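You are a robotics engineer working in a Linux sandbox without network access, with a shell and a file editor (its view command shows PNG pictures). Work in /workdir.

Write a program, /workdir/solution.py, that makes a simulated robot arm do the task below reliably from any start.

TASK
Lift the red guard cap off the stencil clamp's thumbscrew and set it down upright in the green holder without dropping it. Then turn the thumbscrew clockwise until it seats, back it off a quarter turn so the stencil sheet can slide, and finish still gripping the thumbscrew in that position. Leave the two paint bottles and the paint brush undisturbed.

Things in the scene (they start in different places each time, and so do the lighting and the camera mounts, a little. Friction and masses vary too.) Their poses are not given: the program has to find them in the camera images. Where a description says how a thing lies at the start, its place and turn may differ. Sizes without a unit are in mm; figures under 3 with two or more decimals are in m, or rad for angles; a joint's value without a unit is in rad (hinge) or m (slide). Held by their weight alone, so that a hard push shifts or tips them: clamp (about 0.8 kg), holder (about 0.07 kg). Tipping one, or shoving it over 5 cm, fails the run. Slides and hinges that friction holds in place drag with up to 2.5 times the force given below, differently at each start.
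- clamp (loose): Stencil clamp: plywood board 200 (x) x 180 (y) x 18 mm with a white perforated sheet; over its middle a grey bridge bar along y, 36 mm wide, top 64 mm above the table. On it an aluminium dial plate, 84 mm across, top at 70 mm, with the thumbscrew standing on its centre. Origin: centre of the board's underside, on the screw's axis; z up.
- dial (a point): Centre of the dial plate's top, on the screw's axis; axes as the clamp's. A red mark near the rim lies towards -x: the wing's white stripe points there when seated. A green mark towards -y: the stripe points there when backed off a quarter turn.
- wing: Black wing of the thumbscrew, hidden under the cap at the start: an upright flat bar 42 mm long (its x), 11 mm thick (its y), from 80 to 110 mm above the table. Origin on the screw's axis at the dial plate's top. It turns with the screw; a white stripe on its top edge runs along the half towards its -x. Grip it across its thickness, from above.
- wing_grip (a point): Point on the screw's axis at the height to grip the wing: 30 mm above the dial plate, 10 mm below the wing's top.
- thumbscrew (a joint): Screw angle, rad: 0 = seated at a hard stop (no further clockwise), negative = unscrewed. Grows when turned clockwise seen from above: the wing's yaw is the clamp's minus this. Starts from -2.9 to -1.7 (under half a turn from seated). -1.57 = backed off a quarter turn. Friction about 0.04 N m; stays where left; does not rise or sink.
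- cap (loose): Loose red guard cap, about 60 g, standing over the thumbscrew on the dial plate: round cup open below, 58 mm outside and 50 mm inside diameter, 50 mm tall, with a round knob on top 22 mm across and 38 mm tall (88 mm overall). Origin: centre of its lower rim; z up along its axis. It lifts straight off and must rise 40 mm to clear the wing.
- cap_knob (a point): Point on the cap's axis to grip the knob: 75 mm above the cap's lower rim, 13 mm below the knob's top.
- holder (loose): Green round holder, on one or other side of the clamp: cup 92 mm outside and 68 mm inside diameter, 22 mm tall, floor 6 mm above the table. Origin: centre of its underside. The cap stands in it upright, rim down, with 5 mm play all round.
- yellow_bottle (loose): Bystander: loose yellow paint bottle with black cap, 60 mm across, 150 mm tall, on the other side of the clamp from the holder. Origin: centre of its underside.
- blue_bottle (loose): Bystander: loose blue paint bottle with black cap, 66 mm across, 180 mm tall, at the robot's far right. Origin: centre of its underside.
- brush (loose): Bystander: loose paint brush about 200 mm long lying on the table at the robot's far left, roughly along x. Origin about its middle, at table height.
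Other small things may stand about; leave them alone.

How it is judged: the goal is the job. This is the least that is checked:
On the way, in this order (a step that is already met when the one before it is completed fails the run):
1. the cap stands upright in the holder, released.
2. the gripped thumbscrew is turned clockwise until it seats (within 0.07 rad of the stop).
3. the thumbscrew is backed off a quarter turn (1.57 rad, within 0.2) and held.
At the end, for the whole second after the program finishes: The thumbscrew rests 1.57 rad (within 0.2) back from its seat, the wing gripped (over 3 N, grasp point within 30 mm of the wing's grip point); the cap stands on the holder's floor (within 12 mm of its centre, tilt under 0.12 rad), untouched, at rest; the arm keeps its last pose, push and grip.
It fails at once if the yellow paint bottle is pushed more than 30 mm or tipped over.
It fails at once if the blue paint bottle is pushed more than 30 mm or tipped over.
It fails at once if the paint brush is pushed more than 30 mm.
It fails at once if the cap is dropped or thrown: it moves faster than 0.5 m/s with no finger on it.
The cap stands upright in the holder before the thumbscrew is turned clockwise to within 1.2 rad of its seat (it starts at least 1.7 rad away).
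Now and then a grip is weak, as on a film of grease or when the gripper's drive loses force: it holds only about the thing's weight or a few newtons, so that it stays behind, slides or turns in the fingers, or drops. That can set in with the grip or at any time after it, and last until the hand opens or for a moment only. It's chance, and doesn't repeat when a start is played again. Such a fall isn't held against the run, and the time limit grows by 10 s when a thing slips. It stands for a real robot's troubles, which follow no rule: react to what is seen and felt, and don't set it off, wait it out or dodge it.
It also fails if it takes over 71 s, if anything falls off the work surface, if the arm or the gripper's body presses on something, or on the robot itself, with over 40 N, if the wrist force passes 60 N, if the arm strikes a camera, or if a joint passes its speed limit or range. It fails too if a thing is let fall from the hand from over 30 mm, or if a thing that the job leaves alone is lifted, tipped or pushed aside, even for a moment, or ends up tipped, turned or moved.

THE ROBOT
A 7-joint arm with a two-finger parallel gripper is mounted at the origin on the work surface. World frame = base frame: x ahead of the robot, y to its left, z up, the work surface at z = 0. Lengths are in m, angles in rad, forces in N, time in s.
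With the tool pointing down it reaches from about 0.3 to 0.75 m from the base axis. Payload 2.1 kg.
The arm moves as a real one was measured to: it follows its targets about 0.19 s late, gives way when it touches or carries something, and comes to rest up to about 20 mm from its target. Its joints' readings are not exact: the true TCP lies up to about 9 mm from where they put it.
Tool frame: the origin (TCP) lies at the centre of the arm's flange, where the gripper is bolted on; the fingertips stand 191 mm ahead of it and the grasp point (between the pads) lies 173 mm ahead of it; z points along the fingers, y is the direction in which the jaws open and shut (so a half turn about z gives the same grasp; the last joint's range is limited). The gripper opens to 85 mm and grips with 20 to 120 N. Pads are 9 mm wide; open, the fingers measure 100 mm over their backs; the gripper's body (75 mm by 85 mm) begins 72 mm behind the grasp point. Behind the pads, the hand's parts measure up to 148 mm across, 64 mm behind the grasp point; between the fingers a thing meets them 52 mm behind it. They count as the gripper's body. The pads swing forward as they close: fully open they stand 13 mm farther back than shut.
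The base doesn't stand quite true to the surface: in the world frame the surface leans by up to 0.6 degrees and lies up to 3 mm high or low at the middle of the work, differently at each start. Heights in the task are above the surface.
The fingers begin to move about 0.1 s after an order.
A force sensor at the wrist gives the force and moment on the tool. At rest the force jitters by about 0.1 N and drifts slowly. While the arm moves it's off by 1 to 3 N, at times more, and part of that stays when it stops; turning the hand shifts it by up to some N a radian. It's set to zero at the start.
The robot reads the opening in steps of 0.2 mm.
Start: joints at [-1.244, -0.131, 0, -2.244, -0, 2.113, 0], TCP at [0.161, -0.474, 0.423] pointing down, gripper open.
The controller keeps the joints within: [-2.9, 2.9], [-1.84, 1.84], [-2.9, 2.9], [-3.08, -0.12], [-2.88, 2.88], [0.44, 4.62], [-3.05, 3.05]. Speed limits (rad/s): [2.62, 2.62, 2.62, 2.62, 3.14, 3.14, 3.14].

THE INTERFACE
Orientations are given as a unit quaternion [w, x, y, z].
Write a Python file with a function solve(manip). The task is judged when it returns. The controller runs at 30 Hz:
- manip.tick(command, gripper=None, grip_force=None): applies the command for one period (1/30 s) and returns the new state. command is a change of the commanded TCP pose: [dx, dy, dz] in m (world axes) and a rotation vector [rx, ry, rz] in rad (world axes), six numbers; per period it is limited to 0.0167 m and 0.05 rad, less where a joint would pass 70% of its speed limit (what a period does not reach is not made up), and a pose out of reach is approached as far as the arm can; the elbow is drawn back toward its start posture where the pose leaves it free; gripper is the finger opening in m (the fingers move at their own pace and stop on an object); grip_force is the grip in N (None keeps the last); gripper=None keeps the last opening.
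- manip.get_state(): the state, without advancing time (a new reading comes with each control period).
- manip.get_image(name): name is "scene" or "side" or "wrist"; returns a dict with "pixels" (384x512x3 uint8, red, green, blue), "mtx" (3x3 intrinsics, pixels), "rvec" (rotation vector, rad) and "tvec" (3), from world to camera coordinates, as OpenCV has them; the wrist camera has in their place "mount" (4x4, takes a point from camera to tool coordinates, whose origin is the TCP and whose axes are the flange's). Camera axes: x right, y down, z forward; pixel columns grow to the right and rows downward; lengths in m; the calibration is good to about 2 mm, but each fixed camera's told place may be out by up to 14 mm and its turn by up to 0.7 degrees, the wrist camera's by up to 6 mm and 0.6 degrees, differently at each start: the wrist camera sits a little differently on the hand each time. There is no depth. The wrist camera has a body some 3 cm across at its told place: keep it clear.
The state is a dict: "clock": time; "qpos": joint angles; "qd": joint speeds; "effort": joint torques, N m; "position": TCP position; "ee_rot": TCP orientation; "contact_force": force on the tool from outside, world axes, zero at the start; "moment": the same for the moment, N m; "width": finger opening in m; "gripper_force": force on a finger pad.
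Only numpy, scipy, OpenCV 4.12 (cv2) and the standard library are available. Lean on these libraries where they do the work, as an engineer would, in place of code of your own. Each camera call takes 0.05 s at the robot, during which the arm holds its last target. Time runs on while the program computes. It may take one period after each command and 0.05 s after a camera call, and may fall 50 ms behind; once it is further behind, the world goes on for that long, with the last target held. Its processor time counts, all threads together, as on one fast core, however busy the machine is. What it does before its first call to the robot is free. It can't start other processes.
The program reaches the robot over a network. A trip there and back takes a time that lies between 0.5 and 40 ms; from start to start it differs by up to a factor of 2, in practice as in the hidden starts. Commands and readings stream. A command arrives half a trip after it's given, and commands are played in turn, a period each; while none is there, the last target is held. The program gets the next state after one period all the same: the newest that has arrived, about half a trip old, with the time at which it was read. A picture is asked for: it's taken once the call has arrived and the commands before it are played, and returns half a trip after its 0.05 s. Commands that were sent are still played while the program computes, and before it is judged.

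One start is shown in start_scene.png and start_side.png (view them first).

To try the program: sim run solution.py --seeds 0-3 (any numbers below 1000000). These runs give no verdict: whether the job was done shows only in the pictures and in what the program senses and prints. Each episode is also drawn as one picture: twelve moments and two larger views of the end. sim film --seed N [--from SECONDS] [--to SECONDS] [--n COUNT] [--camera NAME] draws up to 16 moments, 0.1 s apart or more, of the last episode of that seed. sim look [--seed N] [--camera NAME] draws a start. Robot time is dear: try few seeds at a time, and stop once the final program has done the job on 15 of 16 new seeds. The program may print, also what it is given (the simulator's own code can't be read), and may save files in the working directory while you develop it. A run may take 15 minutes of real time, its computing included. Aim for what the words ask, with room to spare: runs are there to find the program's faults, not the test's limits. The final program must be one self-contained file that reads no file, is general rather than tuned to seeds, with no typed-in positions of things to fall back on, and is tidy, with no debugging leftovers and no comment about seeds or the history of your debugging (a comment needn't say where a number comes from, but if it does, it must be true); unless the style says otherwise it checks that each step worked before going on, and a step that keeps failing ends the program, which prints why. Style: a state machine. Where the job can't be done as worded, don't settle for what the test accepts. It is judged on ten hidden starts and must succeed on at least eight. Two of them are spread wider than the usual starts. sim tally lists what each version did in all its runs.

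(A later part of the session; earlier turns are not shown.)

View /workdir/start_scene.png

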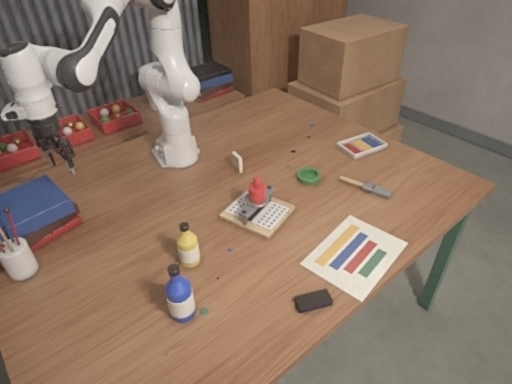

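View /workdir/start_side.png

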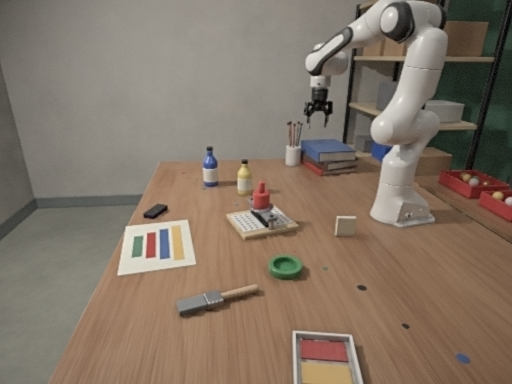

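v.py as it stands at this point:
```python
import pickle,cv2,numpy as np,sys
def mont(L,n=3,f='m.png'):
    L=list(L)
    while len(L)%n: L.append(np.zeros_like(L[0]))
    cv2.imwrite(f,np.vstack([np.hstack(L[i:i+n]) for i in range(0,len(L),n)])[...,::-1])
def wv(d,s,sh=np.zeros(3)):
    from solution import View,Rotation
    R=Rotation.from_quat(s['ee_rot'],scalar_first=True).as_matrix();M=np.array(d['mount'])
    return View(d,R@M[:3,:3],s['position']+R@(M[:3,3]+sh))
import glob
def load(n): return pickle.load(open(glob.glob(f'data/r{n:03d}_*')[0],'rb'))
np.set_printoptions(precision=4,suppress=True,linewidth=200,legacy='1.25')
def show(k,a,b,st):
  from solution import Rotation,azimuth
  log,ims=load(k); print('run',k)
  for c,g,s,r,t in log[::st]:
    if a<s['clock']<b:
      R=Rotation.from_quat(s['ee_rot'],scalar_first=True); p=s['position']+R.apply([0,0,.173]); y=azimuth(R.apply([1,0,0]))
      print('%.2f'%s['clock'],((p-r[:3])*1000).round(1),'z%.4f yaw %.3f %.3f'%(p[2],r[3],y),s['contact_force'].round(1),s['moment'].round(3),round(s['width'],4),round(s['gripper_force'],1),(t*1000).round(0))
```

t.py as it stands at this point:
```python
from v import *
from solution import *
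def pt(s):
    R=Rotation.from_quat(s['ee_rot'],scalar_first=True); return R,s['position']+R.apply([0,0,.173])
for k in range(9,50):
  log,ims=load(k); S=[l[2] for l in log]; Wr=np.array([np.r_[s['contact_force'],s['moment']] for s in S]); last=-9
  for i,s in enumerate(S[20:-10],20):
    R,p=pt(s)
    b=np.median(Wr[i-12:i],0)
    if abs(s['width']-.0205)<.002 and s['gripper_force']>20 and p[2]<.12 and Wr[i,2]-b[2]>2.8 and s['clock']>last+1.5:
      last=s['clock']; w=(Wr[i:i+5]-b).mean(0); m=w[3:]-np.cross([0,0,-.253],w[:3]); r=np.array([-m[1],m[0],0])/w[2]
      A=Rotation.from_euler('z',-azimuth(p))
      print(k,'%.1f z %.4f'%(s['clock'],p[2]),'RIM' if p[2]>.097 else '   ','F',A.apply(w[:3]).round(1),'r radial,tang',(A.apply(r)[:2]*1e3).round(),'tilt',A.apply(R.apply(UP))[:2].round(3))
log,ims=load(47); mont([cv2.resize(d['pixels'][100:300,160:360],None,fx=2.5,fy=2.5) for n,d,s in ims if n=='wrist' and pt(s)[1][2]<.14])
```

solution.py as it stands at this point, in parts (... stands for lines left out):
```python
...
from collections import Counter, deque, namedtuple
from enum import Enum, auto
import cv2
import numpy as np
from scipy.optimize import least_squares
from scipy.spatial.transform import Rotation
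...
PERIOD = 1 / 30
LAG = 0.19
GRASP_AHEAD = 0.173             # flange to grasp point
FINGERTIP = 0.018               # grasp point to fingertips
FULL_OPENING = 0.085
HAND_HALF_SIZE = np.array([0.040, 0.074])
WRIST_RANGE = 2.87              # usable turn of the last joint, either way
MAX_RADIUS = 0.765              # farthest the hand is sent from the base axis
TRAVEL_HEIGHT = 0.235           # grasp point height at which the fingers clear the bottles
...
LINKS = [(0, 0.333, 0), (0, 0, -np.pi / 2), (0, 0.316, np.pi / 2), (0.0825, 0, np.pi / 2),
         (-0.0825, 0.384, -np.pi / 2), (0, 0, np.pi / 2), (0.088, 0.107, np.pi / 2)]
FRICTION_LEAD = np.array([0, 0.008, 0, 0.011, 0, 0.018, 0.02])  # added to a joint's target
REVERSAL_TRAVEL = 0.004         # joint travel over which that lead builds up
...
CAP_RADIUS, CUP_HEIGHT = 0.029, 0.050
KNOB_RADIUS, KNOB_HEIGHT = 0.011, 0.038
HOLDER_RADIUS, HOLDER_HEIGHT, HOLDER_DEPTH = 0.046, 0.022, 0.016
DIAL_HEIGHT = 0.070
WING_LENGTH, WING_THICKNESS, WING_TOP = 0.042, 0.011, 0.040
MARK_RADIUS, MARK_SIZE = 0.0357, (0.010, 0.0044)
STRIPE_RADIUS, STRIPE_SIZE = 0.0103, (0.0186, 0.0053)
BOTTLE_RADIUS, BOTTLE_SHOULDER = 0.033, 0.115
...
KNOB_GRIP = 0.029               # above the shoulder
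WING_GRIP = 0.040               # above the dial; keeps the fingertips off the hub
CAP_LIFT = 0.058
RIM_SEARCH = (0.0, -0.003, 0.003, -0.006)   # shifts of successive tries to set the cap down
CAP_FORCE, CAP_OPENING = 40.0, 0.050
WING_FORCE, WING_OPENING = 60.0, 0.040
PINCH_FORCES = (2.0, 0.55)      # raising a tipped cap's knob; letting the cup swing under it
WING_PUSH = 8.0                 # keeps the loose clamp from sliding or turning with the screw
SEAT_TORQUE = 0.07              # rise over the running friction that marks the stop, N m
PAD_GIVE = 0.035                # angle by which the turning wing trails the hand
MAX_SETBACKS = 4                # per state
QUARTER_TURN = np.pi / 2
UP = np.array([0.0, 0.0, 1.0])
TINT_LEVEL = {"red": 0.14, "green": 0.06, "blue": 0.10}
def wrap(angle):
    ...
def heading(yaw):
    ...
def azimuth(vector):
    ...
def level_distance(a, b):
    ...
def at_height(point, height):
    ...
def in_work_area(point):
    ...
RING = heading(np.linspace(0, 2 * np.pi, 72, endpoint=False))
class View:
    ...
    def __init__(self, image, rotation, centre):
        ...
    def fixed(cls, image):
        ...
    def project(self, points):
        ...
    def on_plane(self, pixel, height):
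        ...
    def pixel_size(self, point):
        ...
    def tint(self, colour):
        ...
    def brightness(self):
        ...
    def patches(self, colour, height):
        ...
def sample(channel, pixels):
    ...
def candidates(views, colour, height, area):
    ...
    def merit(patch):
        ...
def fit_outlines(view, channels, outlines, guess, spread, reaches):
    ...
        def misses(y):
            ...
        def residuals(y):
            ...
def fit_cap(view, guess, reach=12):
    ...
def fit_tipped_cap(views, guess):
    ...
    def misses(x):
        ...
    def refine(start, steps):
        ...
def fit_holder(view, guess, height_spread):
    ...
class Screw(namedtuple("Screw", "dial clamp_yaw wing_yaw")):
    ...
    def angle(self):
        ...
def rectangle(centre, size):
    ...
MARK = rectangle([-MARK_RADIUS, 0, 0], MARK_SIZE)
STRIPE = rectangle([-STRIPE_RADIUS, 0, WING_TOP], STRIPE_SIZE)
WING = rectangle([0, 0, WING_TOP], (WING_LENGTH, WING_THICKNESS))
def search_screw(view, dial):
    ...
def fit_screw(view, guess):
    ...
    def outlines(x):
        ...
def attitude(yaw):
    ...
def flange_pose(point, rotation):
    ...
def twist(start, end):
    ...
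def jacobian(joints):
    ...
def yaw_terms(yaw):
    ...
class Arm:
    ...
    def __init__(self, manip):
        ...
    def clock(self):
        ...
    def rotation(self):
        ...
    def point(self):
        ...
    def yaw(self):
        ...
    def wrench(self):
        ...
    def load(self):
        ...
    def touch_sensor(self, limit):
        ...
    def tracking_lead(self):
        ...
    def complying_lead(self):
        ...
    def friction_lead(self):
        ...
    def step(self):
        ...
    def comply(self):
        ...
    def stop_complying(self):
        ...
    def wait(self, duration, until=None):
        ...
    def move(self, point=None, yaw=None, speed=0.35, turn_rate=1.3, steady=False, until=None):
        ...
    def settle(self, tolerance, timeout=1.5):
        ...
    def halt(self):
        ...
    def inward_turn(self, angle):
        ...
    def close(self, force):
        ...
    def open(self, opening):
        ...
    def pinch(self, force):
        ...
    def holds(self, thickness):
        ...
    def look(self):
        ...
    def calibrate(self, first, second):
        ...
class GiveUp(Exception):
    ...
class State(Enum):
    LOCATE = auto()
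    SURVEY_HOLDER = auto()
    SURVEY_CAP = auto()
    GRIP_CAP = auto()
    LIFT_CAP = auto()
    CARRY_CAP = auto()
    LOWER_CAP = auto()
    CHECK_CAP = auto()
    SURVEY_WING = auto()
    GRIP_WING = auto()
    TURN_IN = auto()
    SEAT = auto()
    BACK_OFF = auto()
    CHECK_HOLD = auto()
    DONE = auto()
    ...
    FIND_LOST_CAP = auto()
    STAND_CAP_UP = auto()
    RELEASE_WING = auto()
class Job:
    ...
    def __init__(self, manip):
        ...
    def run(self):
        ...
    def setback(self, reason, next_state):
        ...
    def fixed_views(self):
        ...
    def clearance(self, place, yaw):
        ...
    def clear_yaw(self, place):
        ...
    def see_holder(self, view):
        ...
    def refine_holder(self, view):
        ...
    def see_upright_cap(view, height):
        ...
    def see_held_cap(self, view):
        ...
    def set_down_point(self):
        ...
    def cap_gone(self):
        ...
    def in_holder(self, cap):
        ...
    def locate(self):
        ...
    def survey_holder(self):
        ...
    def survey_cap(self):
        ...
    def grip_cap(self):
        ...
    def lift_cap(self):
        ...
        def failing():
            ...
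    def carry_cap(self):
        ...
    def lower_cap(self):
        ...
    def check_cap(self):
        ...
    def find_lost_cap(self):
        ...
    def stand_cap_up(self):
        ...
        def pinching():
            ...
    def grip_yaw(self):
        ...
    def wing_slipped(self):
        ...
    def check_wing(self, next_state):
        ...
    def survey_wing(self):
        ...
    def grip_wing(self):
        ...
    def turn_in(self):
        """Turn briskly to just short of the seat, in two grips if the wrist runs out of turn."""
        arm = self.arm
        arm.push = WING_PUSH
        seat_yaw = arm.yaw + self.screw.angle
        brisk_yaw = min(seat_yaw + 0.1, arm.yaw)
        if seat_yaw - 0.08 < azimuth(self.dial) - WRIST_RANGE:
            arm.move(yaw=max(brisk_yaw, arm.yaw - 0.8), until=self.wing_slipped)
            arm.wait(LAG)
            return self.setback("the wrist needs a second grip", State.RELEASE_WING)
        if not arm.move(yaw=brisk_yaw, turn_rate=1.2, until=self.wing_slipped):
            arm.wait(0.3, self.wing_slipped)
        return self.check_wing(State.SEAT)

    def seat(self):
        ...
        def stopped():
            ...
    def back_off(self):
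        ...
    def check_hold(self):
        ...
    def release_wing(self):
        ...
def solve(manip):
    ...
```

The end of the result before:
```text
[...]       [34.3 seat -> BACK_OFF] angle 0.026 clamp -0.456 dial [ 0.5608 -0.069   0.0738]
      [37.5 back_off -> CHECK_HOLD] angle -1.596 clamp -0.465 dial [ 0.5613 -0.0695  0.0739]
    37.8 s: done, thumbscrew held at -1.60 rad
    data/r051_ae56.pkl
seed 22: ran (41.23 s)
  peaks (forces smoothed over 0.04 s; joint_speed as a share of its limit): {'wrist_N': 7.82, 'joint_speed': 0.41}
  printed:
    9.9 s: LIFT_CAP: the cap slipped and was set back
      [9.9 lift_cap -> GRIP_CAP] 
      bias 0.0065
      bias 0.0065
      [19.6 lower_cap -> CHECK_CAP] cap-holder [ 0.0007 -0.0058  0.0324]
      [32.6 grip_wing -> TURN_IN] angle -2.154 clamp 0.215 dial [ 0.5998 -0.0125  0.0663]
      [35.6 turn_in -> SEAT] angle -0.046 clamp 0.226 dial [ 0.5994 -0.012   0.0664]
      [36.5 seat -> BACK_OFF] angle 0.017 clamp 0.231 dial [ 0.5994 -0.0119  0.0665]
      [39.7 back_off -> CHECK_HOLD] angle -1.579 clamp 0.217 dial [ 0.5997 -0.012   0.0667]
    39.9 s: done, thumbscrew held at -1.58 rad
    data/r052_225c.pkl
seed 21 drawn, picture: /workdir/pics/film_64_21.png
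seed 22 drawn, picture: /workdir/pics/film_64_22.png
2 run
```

```bash
cd /workdir; cat > t.py <<'E'
from v import *
from solution import *
def pt(s):
    R=Rotation.from_quat(s['ee_rot'],scalar_first=True); return R,s['position']+R.apply([0,0,.173])
L=[]
for k in (50,51,52):
  log,ims=load(k); W=[(d,s) for n,d,s in ims if n=='wrist']
  i=[i for i,(d,s) in enumerate(W) if s['width']>.045 and W[i-1][1]['width']<.025 and pt(W[i-1][1])[1][2]<.14][0]
  for d,s in W[i-1:i+1]: L.append(cv2.resize(d['pixels'][100:300,160:360],None,fx=2.5,fy=2.5))
  v=wv(*W[i]); c=Job.see_upright_cap(v,.056); h0,_=fit_holder(wv(*W[i-1]),at_height(c,c[2]-.032),.004); h,q=fit_holder(v,h0,.002); R=pt(W[i][1])[0]
  print(k,R.inv().apply(c-h)*1e3,R.inv().apply(h-h0)*1e3)
mont(L[::2]+L[1::2]); show(52,17.8,19.3,2); show(52,7.6,10.4,3)
E
python3 t.py
```

View /workdir/m.png

```text
Traceback (most recent call last):
  File "/workdir/t.py", line 10, in <module>
    v=wv(*W[i]); c=Job.see_upright_cap(v,.056); h0,_=fit_holder(wv(*W[i-1]),at_height(c,c[2]-.032),.004); h,q=fit_holder(v,h0,.002); R=pt(W[i][1])[0]
                                                                                        ~^^^
TypeError: 'NoneType' object is not subscriptable
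```

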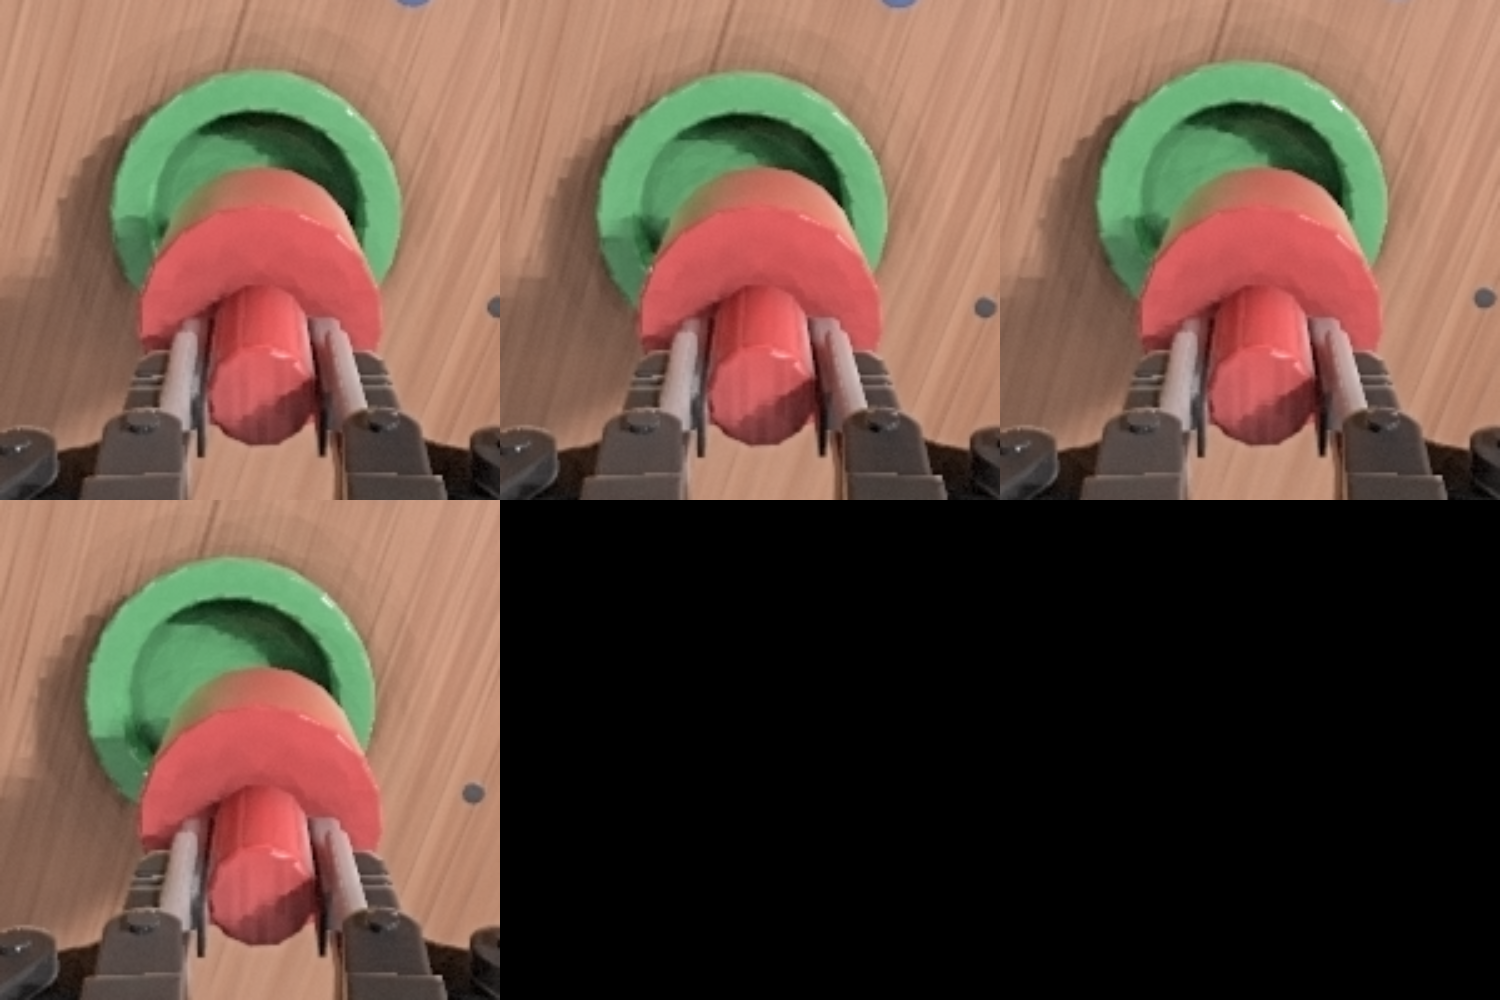

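```bash
cd /workdir; sed -i "s/if s\['width'\]>.045 and W/if i and s['width']>.045 and W/" t.py; python3 t.py
```

View /workdir/m.png

```text
50 [ -2.5419  -0.4216 -35.7246] [0.3454 0.0756 0.9087]
51 [ -5.8324   0.537  -35.5334] [ 0.463  -0.0888  2.8803]
52 [  4.5308   0.5741 -29.3827] [0.6676 0.0387 0.1209]
run 52
17.81 [ 1.3 -1.   1.6] z0.1159 yaw -1.229 -1.226 [ 0.2 -0.2 -0.3] [-0.012 -0.028 -0.009] 0.0199 44.9 [  3.   2.  13.  15. -23.  -7.]
17.88 [ 1.1 -0.5  1.1] z0.1154 yaw -1.229 -1.225 [-0.3 -0.3 -0.2] [-0.009 -0.013 -0.012] 0.0199 44.9 [  3.   2.  13.  15. -23.  -7.]
17.94 [ 0.9 -0.1  0.5] z0.1148 yaw -1.229 -1.225 [-0.1  0.  -0.3] [-0.008 -0.014  0.007] 0.0199 44.9 [  2.   2.  12.  14. -23.  -7.]
18.01 [ 0.6  0.1 -0.1] z0.1142 yaw -1.229 -1.225 [-0.4  0.  -0.6] [-0.011 -0.01  -0.003] 0.0199 44.9 [  2.   2.  12.  14. -23.  -8.]
18.07 [ 0.4  0.2 -0.5] z0.1138 yaw -1.229 -1.225 [-0.5 -0.1 -0.7] [-0.021 -0.01  -0.003] 0.0199 44.9 [  2.   2.  12.  13. -23.  -8.]
18.14 [ 0.2  0.3 -0.8] z0.1135 yaw -1.229 -1.225 [-0.3 -0.1 -0.8] [-0.013 -0.009 -0.005] 0.0199 44.9 [  2.   2.  13.  13. -22.  -9.]
18.21 [0.2 0.3 0.8] z0.1134 yaw -1.229 -1.226 [-0.2 -0.2 -0.7] [-0.019 -0.017 -0.008] 0.0199 44.9 [  2.   2.  13.  12. -22.  -9.]
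18.27 [0.3 0.2 2.5] z0.1134 yaw -1.229 -1.226 [-0.3 -0.1 -0.5] [-0.017 -0.018 -0.006] 0.0199 44.9 [  2.   2.  13.  12. -22.  -9.]
18.34 [0.4 0.2 4. ] z0.1133 yaw -1.229 -1.226 [ 0.2 -0.1 -0.5] [-0.03  -0.021 -0.001] 0.0199 44.9 [  2.   2.  13.  11. -22. -10.]
18.41 [0.2 0.3 5.2] z0.1128 yaw -1.229 -1.226 [ 0.2  0.  -0.5] [-0.021 -0.025 -0.001] 0.0199 44.9 [  2.   2.  14.  10. -22. -10.]
18.48 [-0.1  0.6  6.2] z0.1121 yaw -1.229 -1.226 [ 0.4 -0.1 -0.5] [-0.017 -0.013  0.002] 0.0199 44.9 [  2.   2.  13.  10. -21. -11.]
18.54 [-0.4  0.9  7. ] z0.1113 yaw -1.229 -1.226 [ 0.5 -0.6 -0.3] [-0.03  -0.025 -0.012] 0.0199 44.9 [  2.   2.  13.   9. -21. -11.]
18.61 [-0.9  1.3  7.5] z0.1102 yaw -1.229 -1.226 [ 0.1 -0.1 -0.3] [-0.017 -0.014 -0.006] 0.0199 44.9 [  2.   1.  13.   8. -21. -11.]
18.68 [-1.4  1.7  8.1] z0.1091 yaw -1.229 -1.225 [-0.5 -0.5 -0.4] [-0.021 -0.003  0.001] 0.0199 44.9 [  2.   1.  12.   7. -20. -12.]
18.74 [-1.8  2.   8.6] z0.1079 yaw -1.229 -1.225 [ 0.1 -0.2 -0. ] [-0.011 -0.011  0.001] 0.0199 44.9 [  2.   1.  12.   7. -20. -12.]
18.81 [-2.   2.2  8.7] z0.1064 yaw -1.229 -1.225 [ 0.2 -0.1  0.1] [-0.012 -0.002 -0.017] 0.0199 44.9 [  3.   1.  11.   6. -19. -12.]
18.88 [-2.   2.2  8.5] z0.1045 yaw -1.229 -1.225 [-0.4  0.1 -0.8] [-0.008 -0.009 -0.006] 0.0199 44.9 [  3.  -0.  10.   5. -18. -13.]
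18.94 [-1.8  2.2  7.9] z0.1023 yaw -1.229 -1.225 [-0.5 -0.2 -0.4] [-0.006 -0.018 -0.004] 0.0199 44.9 [  4.  -1.  10.   4. -18. -13.]
19.01 [-1.7  2.   7.2] z0.0998 yaw -1.229 -1.225 [-0.7 -0.2  0.2] [-0.005 -0.011 -0.01 ] 0.0199 44.9 [  4.  -1.   9.   4. -17. -13.]
19.07 [-1.6  1.8  6.2] z0.0973 yaw -1.229 -1.226 [-0.3 -0.5 -0.5] [-0.024 -0.021 -0.004] 0.0199 44.9 [  4.  -2.   9.   3. -17. -14.]
19.14 [-1.7  1.6  5.3] z0.0947 yaw -1.229 -1.226 [-0.2 -0.3  0.4] [0.042 0.01  0.001] 0.0199 44.9 [  5.  -2.   9.   2. -16. -14.]
19.21 [-1.7  1.5  4.7] z0.0924 yaw -1.229 -1.226 [-0.8  0.1 -0.5] [ 0.026  0.017 -0.008] 0.0199 44.9 [  5.  -2.   9.   2. -16. -15.]
19.27 [-1.7  1.5  4.3] z0.0903 yaw -1.229 -1.226 [-0.6  0.3 -0.5] [ 0.052  0.032 -0.013] 0.0199 44.9 [  6.  -3.   9.   1. -16. -15.]
run 52
7.69 [ 1.6  1.1 10.3] z0.1746 yaw -1.229 -1.237 [0.2 0.1 1.4] [ 0.003 -0.051  0.001] 0.05 0.0 [ 3.  4.  6. 12. -2. -5.]
7.79 [1.6 0.9 9.7] z0.1677 yaw -1.229 -1.238 [-0.1  0.   0.3] [ 0.004 -0.046 -0.002] 0.05 0.0 [ 3.  4.  6. 12. -4. -4.]
7.89 [1.2 0.7 9. ] z0.1614 yaw -1.229 -1.238 [ 0.  -0.7  0.6] [-0.003 -0.045  0.001] 0.05 0.0 [ 3.  4.  7. 12. -5. -3.]
7.99 [0.7 0.6 7.8] z0.1559 yaw -1.229 -1.239 [-0.  -0.   0.5] [ 0.001 -0.033  0.   ] 0.05 0.0 [ 3.  4.  8. 13. -7. -1.]
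8.09 [0.2 0.6 5.7] z0.1512 yaw -1.229 -1.239 [-0.9 -0.2  0.6] [ 0.002 -0.033 -0.006] 0.05 0.0 [ 3.  4.  8. 13. -8.  0.]
8.19 [-0.4  0.6  2.5] z0.1475 yaw -1.229 -1.239 [-0.7  0.3  0.1] [-0.005 -0.035 -0.005] 0.05 0.0 [ 3.  3.  8. 13. -9.  2.]
8.29 [-0.6  0.4  0.4] z0.1454 yaw -1.229 -1.240 [0.1 0.  0.2] [ 0.   -0.04  0.  ] 0.05 0.0 [  3.   3.   8.  13. -10.   3.]
8.39 [-0.6  0.2 -0.3] z0.1447 yaw -1.229 -1.240 [-0.2 -0.2  0.1] [ 0.004 -0.034 -0.002] 0.05 0.0 [  4.   3.   8.  14. -11.   5.]
8.54 [-0.2  0.  -0.2] z0.1448 yaw -1.229 -1.240 [-0.3 -0.4  0.1] [ 0.008 -0.035 -0.006] 0.05 0.0 [  4.   3.   8.  14. -11.   7.]
8.64 [-0.   0.1 -0.2] z0.1448 yaw -1.229 -1.240 [-0. -0.  0.] [ 0.    -0.028 -0.002] 0.0365 0.0 [  4.   3.   8.  14. -12.   8.]
8.74 [ 0.   0.1 -0.2] z0.1449 yaw -1.229 -1.240 [-1.5 -0.3  4.7] [-0.012  0.217 -0.004] 0.0216 4.9 [  4.   3.   8.  14. -12.  10.]
8.84 [ 0.3 -0.   0.1] z0.1451 yaw -1.229 -1.240 [-0.8 -0.5  1.9] [-0.014 -0.009 -0.027] 0.0204 39.9 [  4.   3.   8.  15. -12.  11.]
8.94 [ 0.3  0.  -0.2] z0.1451 yaw -1.229 -1.240 [ 0.  -0.   0.3] [ 0.034 -0.087 -0.002] 0.0204 39.7 [  4.   3.   8.  15. -13.  13.]
9.04 [ 0.3  0.  -4.6] z0.1451 yaw -1.229 -1.240 [-0.4 -0.2 -0.9] [-0.    -0.018 -0.006] 0.0217 6.9 [  3.   3.   8.  15. -13.  15.]
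9.14 [ 0.5  0.  -9.1] z0.1455 yaw -1.229 -1.238 [-0.5  0.2 -0.7] [0.011 0.027 0.   ] 0.0219 2.0 [  3.   3.   8.  16. -13.  16.]
9.24 [ 2.9 -0.2 -1.5] z0.1499 yaw -1.229 -1.237 [ 0.5  0.9 -0.5] [ 0.001 -0.019 -0.01 ] 0.0201 44.6 [  3.   3.   8.  16. -13.  18.]
9.34 [4.6 0.  6.9] z0.1540 yaw -1.229 -1.235 [-2.4  0.  -0.1] [0.105 0.78  0.03 ] 0.0201 44.7 [  2.   3.   8.  16. -11.  19.]
9.44 [3.4 0.4 7.7] z0.1527 yaw -1.229 -1.234 [0.8 0.1 0.1] [ 0.009 -0.04   0.   ] 0.0201 44.8 [ 1.  3.  8. 16. -9. 20.]
9.54 [0.  0.4 3.8] z0.1489 yaw -1.229 -1.234 [-0.2  0.3 -0.8] [ 0.009 -0.016  0.007] 0.0201 44.8 [ 0.  3.  8. 17. -8. 20.]
9.64 [-1.   0.6  0.1] z0.1476 yaw -1.234 -1.234 [-0.3 -0.4  2. ] [-0.143 -0.003 -0.007] 0.0201 45.1 [ 1.  3.  8. 17. -7. 21.]
9.74 [-1.2  0.3 -0.2] z0.1473 yaw -1.234 -1.234 [-0.3 -0.1  0.2] [-0.002 -0.026 -0.002] 0.0285 0.0 [ 1.  2.  8. 17. -7. 21.]
9.84 [-1.3 -0.3 -0.4] z0.1471 yaw -1.234 -1.236 [-0.  -0.2  0.3] [ 0.006 -0.027  0.006] 0.0435 0.0 [ 2.  2.  8. 17. -7. 21.]
9.94 [-1.3 -1.2  0.3] z0.1471 yaw -1.234 -1.237 [ 0.  -0.   0.2] [-0.013 -0.03   0.006] 0.05 0.0 [ 2.  3.  8. 17. -7. 21.]
10.04 [-1.4 -1.9  1.5] z0.1471 yaw -1.234 -1.237 [-0.1 -0.1  0.6] [-0.005 -0.035  0.007] 0.05 0.0 [ 4.  3.  8. 17. -7. 21.]
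10.14 [-1.5 -1.2  1.1] z0.1467 yaw -1.234 -1.237 [0.4 0.  0.3] [-0.008 -0.036  0.001] 0.05 0.0 [ 4.  3.  8. 17. -7. 22.]
10.24 [-1.7 -0.3  0.4] z0.1460 yaw -1.234 -1.236 [ 0.1  0.4 -0.2] [ 0.014 -0.028  0.   ] 0.05 0.0 [ 5.  3.  8. 17. -7. 22.]
10.34 [-1.9  0.1 -0.1] z0.1455 yaw -1.234 -1.235 [-0.1 -0.5  0.1] [ 0.003 -0.038 -0.004] 0.05 0.0 [ 6.  3.  8. 17. -8. 22.]
```

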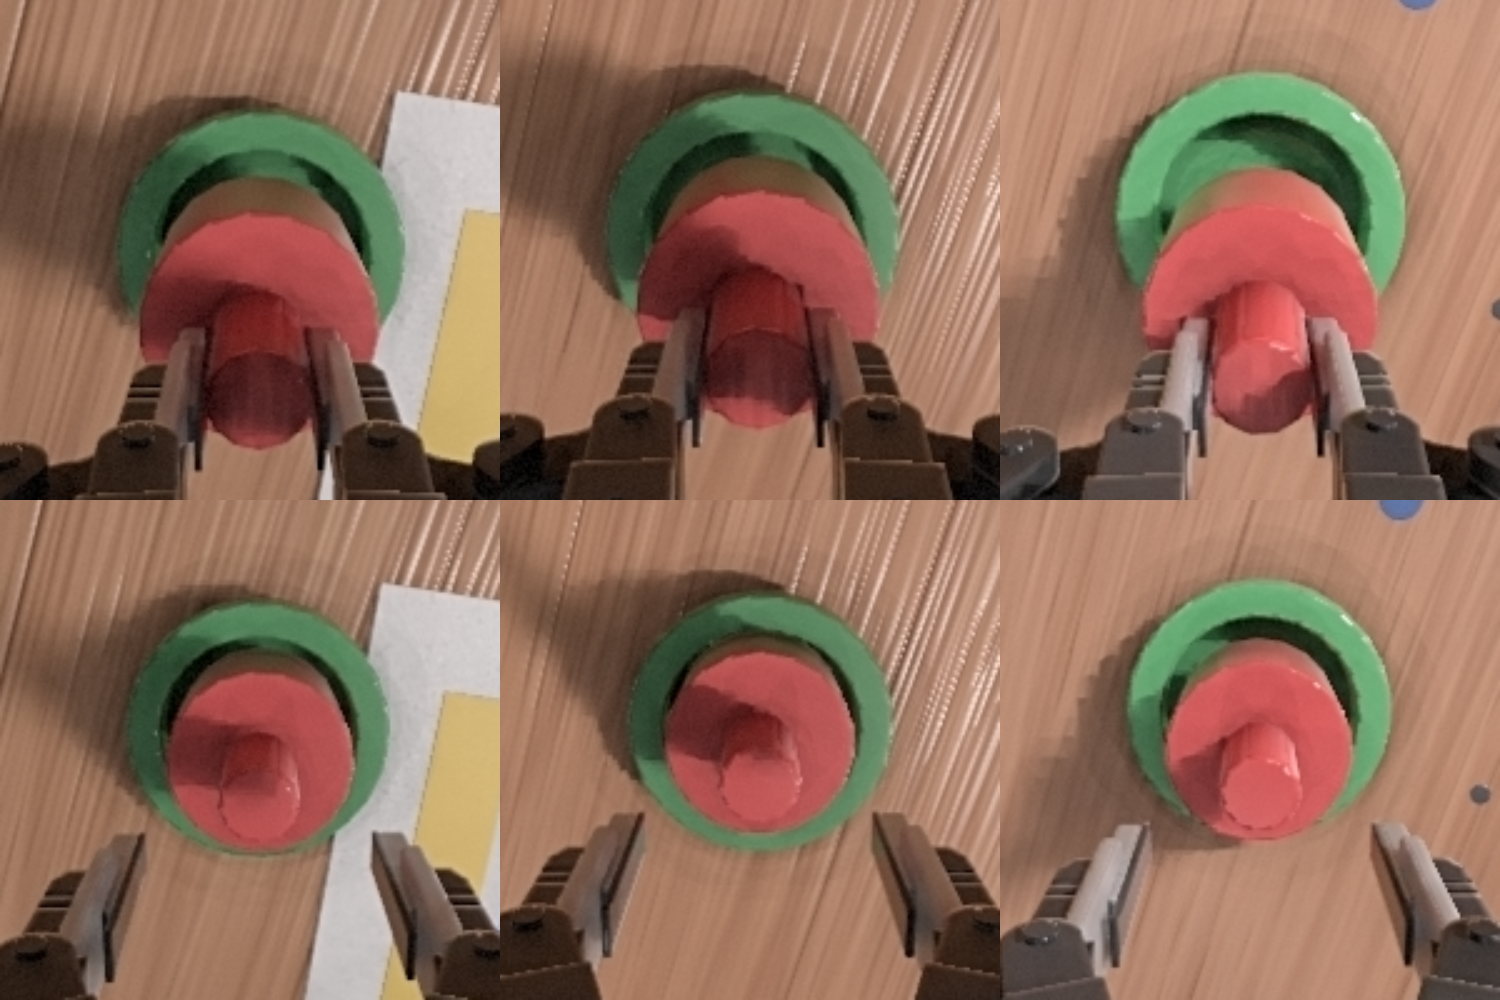

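```bash
cd /workdir; sed -i 's/min(seat_yaw + 0.1, arm.yaw)/min(seat_yaw + 0.15, arm.yaw)/' solution.py; sim run solution.py --seeds 200-207
```

```text
seed 200: ran (38.38 s)
  peaks (forces smoothed over 0.04 s; joint_speed as a share of its limit): {'wrist_N': 7.8, 'joint_speed': 0.52}
  printed:
    37.1 s: done, thumbscrew held at -1.53 rad
seed 201: ran (41.55 s)
  peaks (forces smoothed over 0.04 s; joint_speed as a share of its limit): {'wrist_N': 8.45, 'joint_speed': 0.4}
  printed:
    40.2 s: done, thumbscrew held at -1.58 rad
seed 202: ran (46.9 s)
  peaks (forces smoothed over 0.04 s; joint_speed as a share of its limit): {'wrist_N': 9.93, 'joint_speed': 0.42}
  printed:
    28.6 s: TURN_IN: the wrist needs a second grip
    45.6 s: done, thumbscrew held at -1.57 rad
seed 203: ran (40.75 s)
  peaks (forces smoothed over 0.04 s; joint_speed as a share of its limit): {'wrist_N': 10.94, 'joint_speed': 0.53}
  printed:
    39.5 s: done, thumbscrew held at -1.57 rad
seed 204: ran (40.68 s)
  peaks (forces smoothed over 0.04 s; joint_speed as a share of its limit): {'wrist_N': 8.98, 'joint_speed': 0.41}
  printed:
    39.4 s: done, thumbscrew held at -1.54 rad
seed 205: ran (38.35 s)
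  peaks (forces smoothed over 0.04 s; joint_speed as a share of its limit): {'wrist_N': 9.5, 'joint_speed': 0.41}
  printed:
    37.0 s: done, thumbscrew held at -1.58 rad
seed 206: ran (39.95 s)
  peaks (forces smoothed over 0.04 s; joint_speed as a share of its limit): {'wrist_N': 8.62, 'joint_speed': 0.4}
  printed:
    38.6 s: done, thumbscrew held at -1.56 rad
seed 207: ran (45.77 s)
  peaks (forces smoothed over 0.04 s; joint_speed as a share of its limit): {'wrist_N': 8.07, 'joint_speed': 0.5}
  printed:
    14.1 s: LIFT_CAP: the cap slipped and was set back
    44.5 s: done, thumbscrew held at -1.58 rad
seed 200 drawn, picture: /workdir/pics/film_72_200.png
seed 201 drawn, picture: /workdir/pics/film_72_201.png
seed 202 drawn, picture: /workdir/pics/film_72_202.png
seed 203 drawn, picture: /workdir/pics/film_72_203.png
seed 204 drawn, picture: /workdir/pics/film_72_204.png
seed 205 drawn, picture: /workdir/pics/film_72_205.png
seed 206 drawn, picture: /workdir/pics/film_72_206.png
seed 207 drawn, picture: /workdir/pics/film_72_207.png
8 run
```

```bash
cd /workdir; sim run solution.py --seeds 208-215
```

View /workdir/pics/film_72_207.png

```text
seed 208: ran (42.56 s)
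  peaks (forces smoothed over 0.04 s; joint_speed as a share of its limit): {'wrist_N': 8.51, 'joint_speed': 0.53}
  printed:
    41.3 s: done, thumbscrew held at -1.61 rad
seed 209: ran (36.55 s)
  peaks (forces smoothed over 0.04 s; joint_speed as a share of its limit): {'wrist_N': 10.95, 'joint_speed': 0.41}
  printed:
    35.2 s: done, thumbscrew held at -1.56 rad
seed 210: ran (49.28 s)
  peaks (forces smoothed over 0.04 s; joint_speed as a share of its limit): {'wrist_N': 9.57, 'joint_speed': 0.51}
  printed:
    31.1 s: TURN_IN: the wrist needs a second grip
    46.7 s: CHECK_HOLD: the screw is not a quarter turn back
    48.0 s: done, thumbscrew held at -1.55 rad
seed 211: ran (42.55 s)
  peaks (forces smoothed over 0.04 s; joint_speed as a share of its limit): {'wrist_N': 8.45, 'joint_speed': 0.52}
  printed:
    41.2 s: done, thumbscrew held at -1.56 rad
seed 212: ran (46.87 s)
  peaks (forces smoothed over 0.04 s; joint_speed as a share of its limit): {'wrist_N': 10.04, 'joint_speed': 0.41}
  printed:
    29.2 s: TURN_IN: the wrist needs a second grip
    45.6 s: done, thumbscrew held at -1.57 rad
seed 213: ran (38.08 s)
  peaks (forces smoothed over 0.04 s; joint_speed as a share of its limit): {'wrist_N': 12.29, 'joint_speed': 0.5}
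  printed:
    36.8 s: done, thumbscrew held at -1.52 rad
seed 214: ran (38.85 s)
  peaks (forces smoothed over 0.04 s; joint_speed as a share of its limit): {'wrist_N': 10.45, 'joint_speed': 0.53}
  printed:
    37.5 s: done, thumbscrew held at -1.59 rad
seed 215: ran (36.09 s)
  peaks (forces smoothed over 0.04 s; joint_speed as a share of its limit): {'wrist_N': 4.14, 'joint_speed': 0.4}
  printed:
    26.8 s: SURVEY_WING: the wing or the dial's marks are not seen
    29.7 s: SURVEY_WING: the wing or the dial's marks are not seen
    32.3 s: SURVEY_WING: the wing or the dial's marks are not seen
    34.8 s: giving up in SURVEY_WING: the wing or the dial's marks are not seen
seed 208 drawn, picture: /workdir/pics/film_80_208.png
seed 209 drawn, picture: /workdir/pics/film_80_209.png
seed 210 drawn, picture: /workdir/pics/film_80_210.png
seed 211 drawn, picture: /workdir/pics/film_80_211.png
seed 212 drawn, picture: /workdir/pics/film_80_212.png
seed 213 drawn, picture: /workdir/pics/film_80_213.png
seed 214 drawn, picture: /workdir/pics/film_80_214.png
seed 215 drawn, picture: /workdir/pics/film_80_215.png
8 run
```

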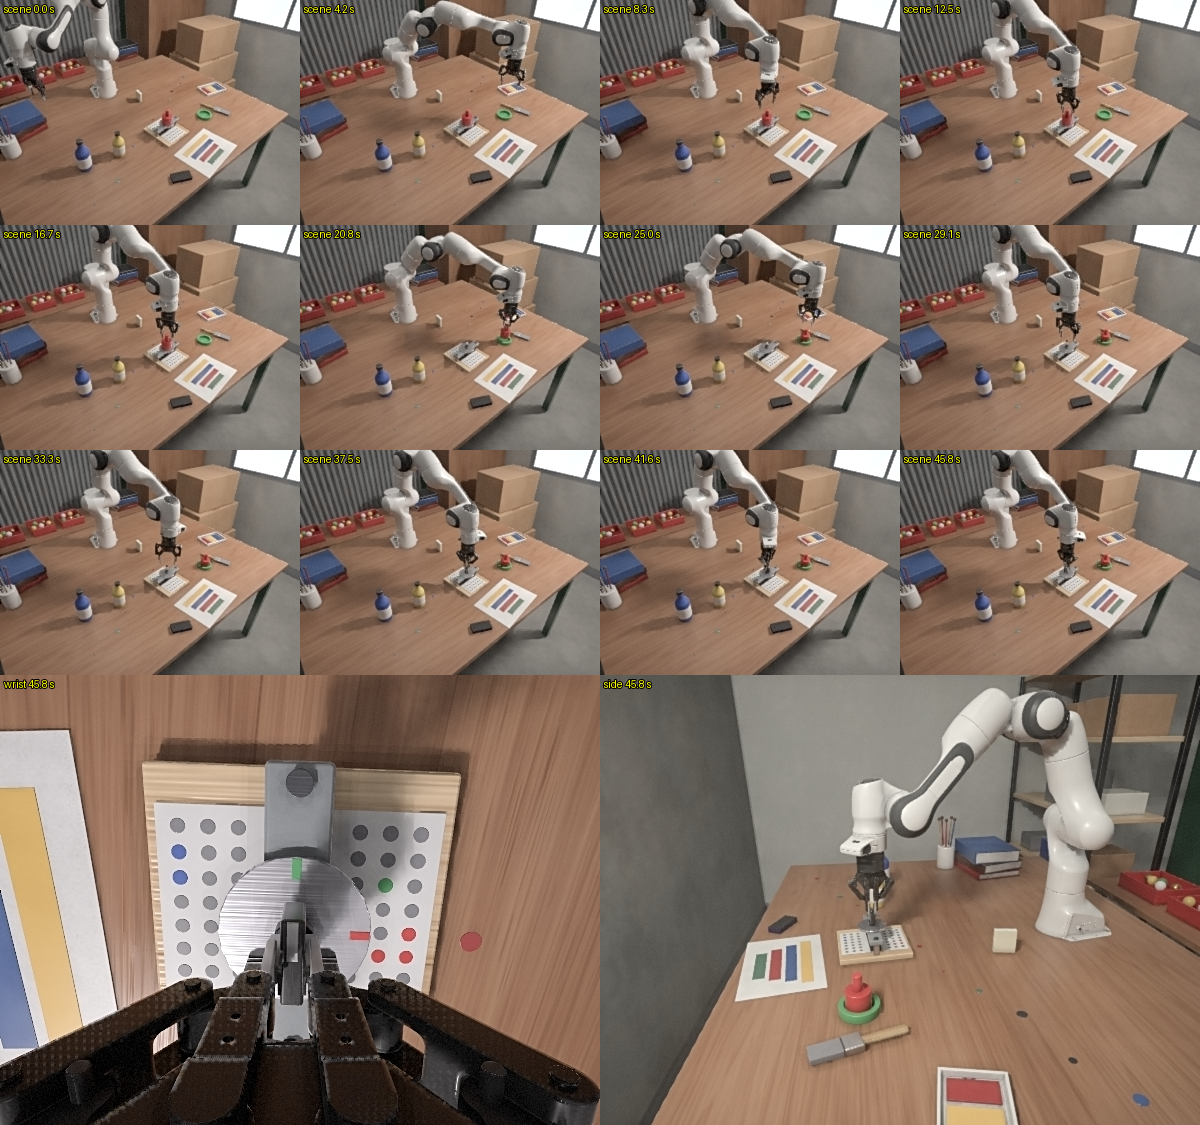

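```bash
cd /workdir; python3 - <<'E'
import cv2,glob,numpy as np
L=[]
for s in range(200,216):
    im=cv2.imread(glob.glob(f'pics/film_*_{s}.png')[0])
    a=im[820:1030,195:405]; b=cv2.resize(im[880:1090,700:1010],(200,210//1))
    t=np.hstack([a,b]); cv2.putText(t,str(s),(3,18),0,.6,(0,255,255),2); L.append(t)
cv2.imwrite('m.png',np.vstack([np.hstack(L[i:i+4]) for i in range(0,16,4)]))
E
sim film --seed 215 --from 26.6 --to 34.8 --n 4 --camera wrist; sim tally | tail -8
```

View /workdir/m.png

View /workdir/pics/film_80_215.png

```text
picture: /workdir/pics/part_5_215.png
version 15, dev.py: 2 runs, on seeds 101,106; peak wrist force 10 N, highest fall 0 mm, largest shift of a thing to be left alone 0 mm
version 16, dev.py: 1 runs, on seeds 106; peak wrist force 10 N, highest fall 0 mm, largest shift of a thing to be left alone 0 mm
version 17, dev.py: 2 runs, on seeds 101,106; peak wrist force 13 N, highest fall 0 mm, largest shift of a thing to be left alone 0 mm
version 18, dev.py: 1 runs, on seeds 101; peak wrist force 9 N, highest fall 0 mm, largest shift of a thing to be left alone 0 mm
version 19, dev2.py: 3 runs, on seeds 20-22; peak wrist force 9 N, highest fall 0 mm, largest shift of a thing to be left alone 0 mm
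version 20, dev.py: 1 runs, on seeds 101; peak wrist force 9 N, highest fall 0 mm, largest shift of a thing to be left alone 0 mm
version 21, dev2.py: 2 runs, on seeds 21-22; peak wrist force 8 N, highest fall 0 mm, largest shift of a thing to be left alone 0 mm
version 22, solution.py as it stands: 16 runs, on seeds 200-215; peak wrist force 12 N, highest fall 0 mm, largest shift of a thing to be left alone 0 mm
```

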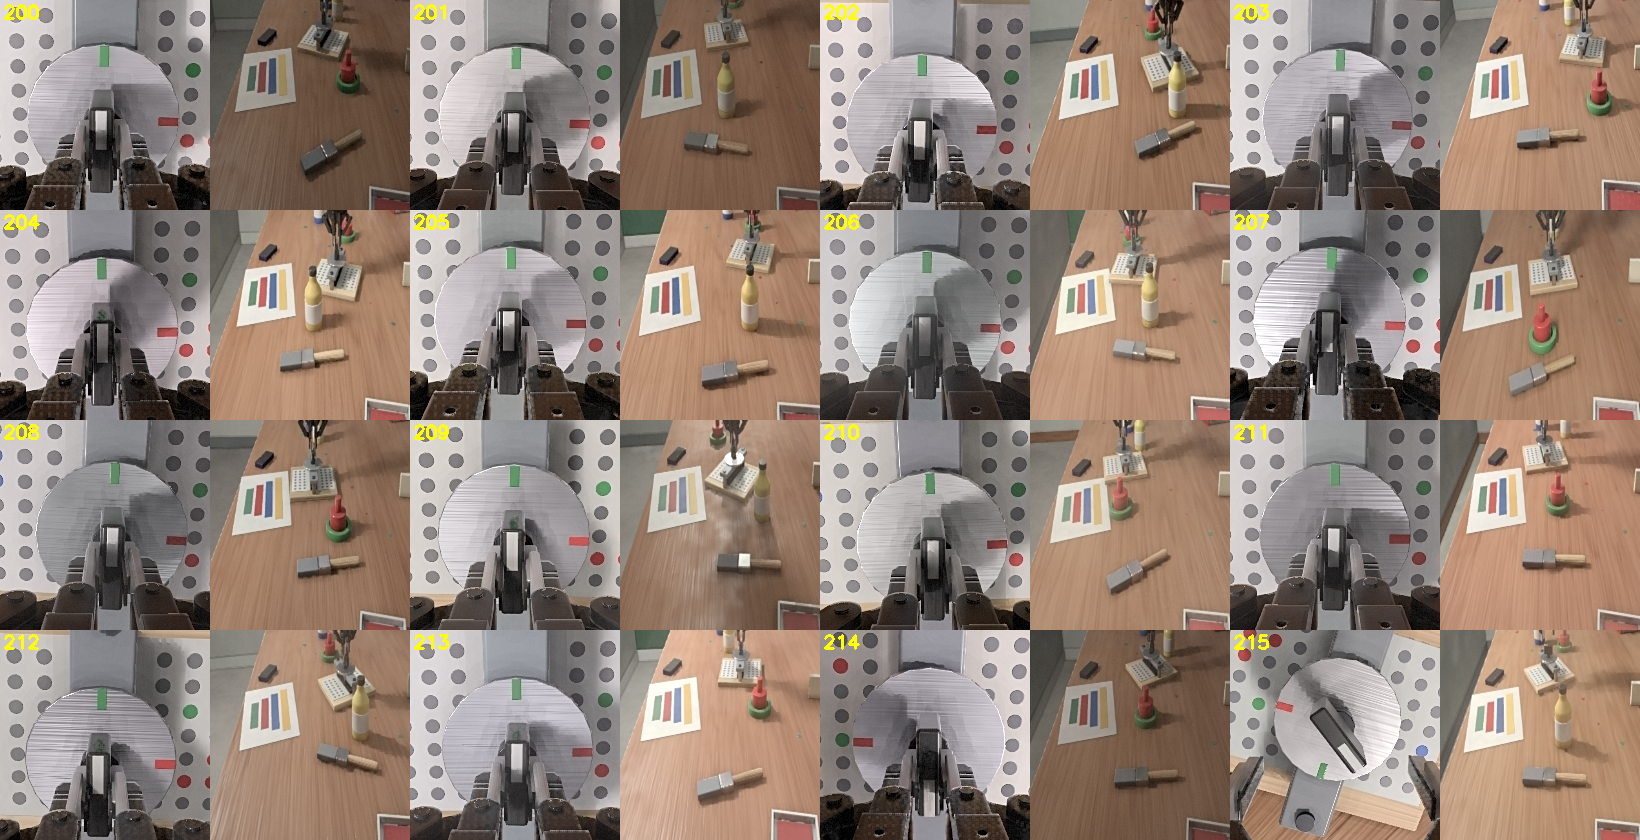

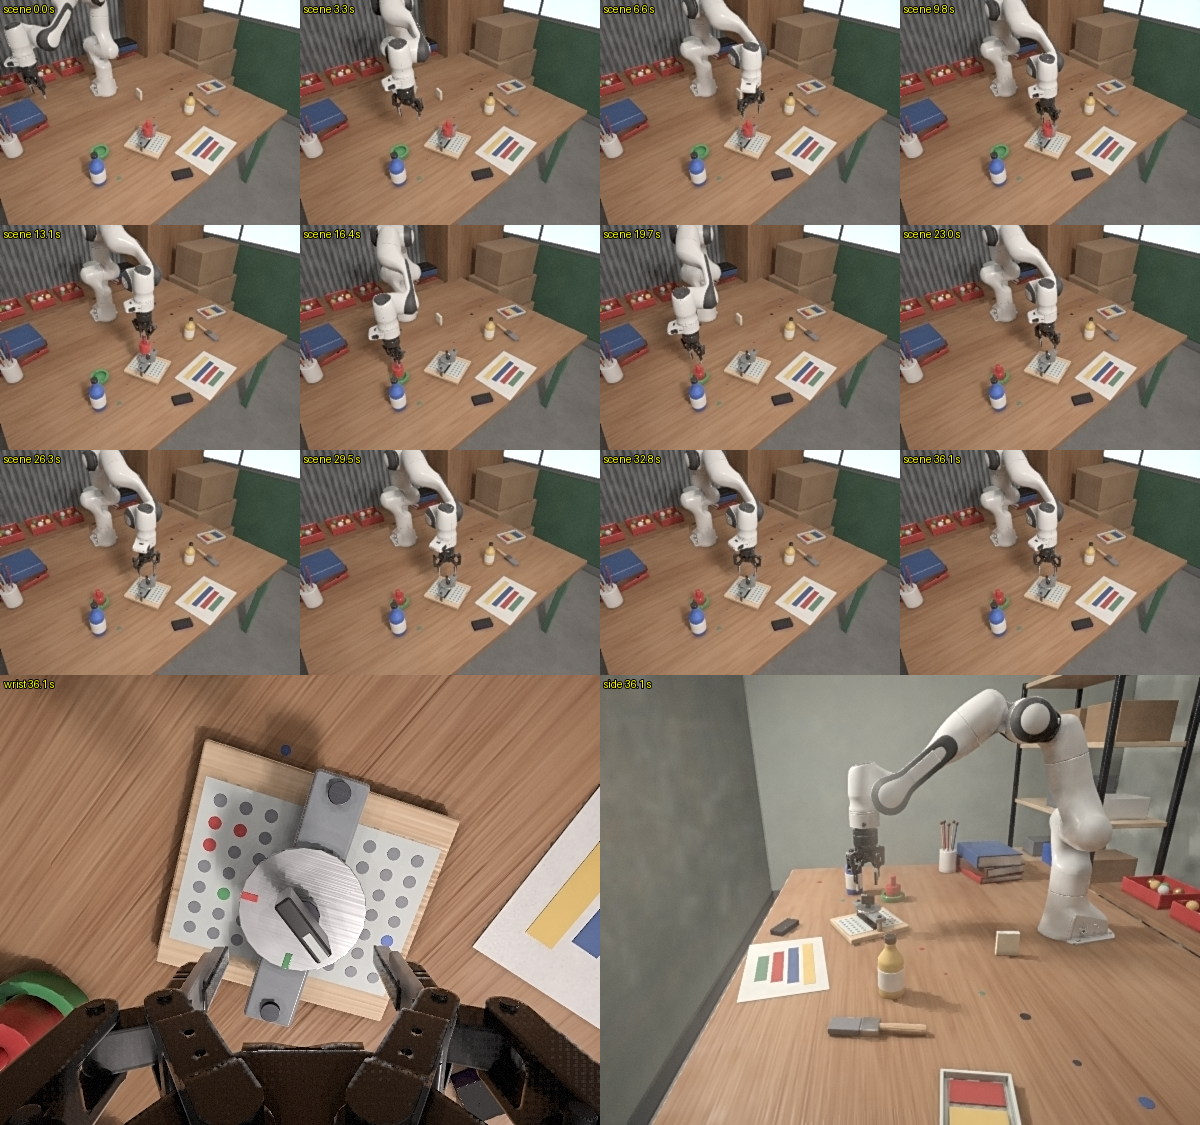

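View /workdir/pics/part_5_215.png

```bash
cd /workdir; sim film --seed 215 --from 25.3 --to 28.3 --n 4 --camera wrist; awk 'length>100' solution.py; grep -n -i -E "seed|debug|open\(\"|pickle" solution.py; python3 -m pyflakes solution.py 2>&1 | head
```

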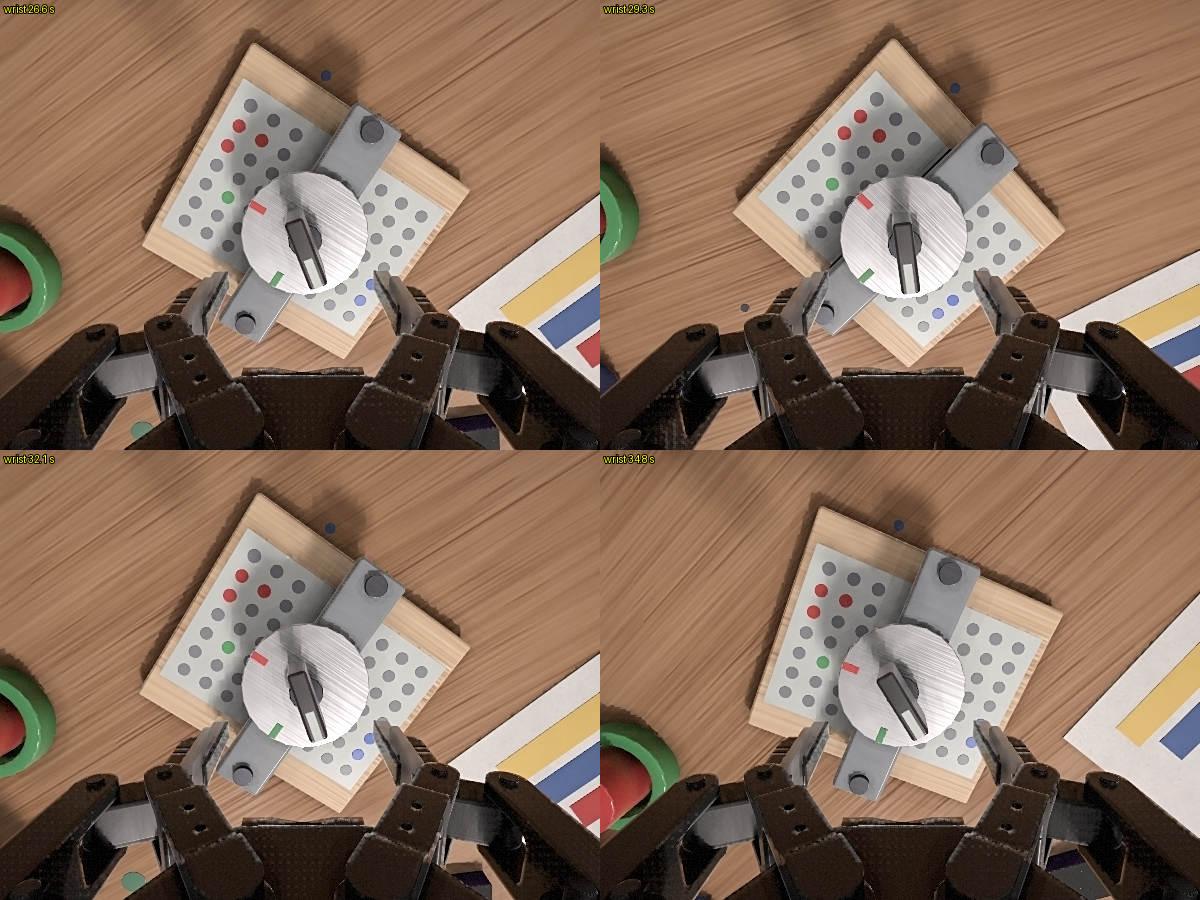

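```text
picture: /workdir/pics/part_6_215.png
```

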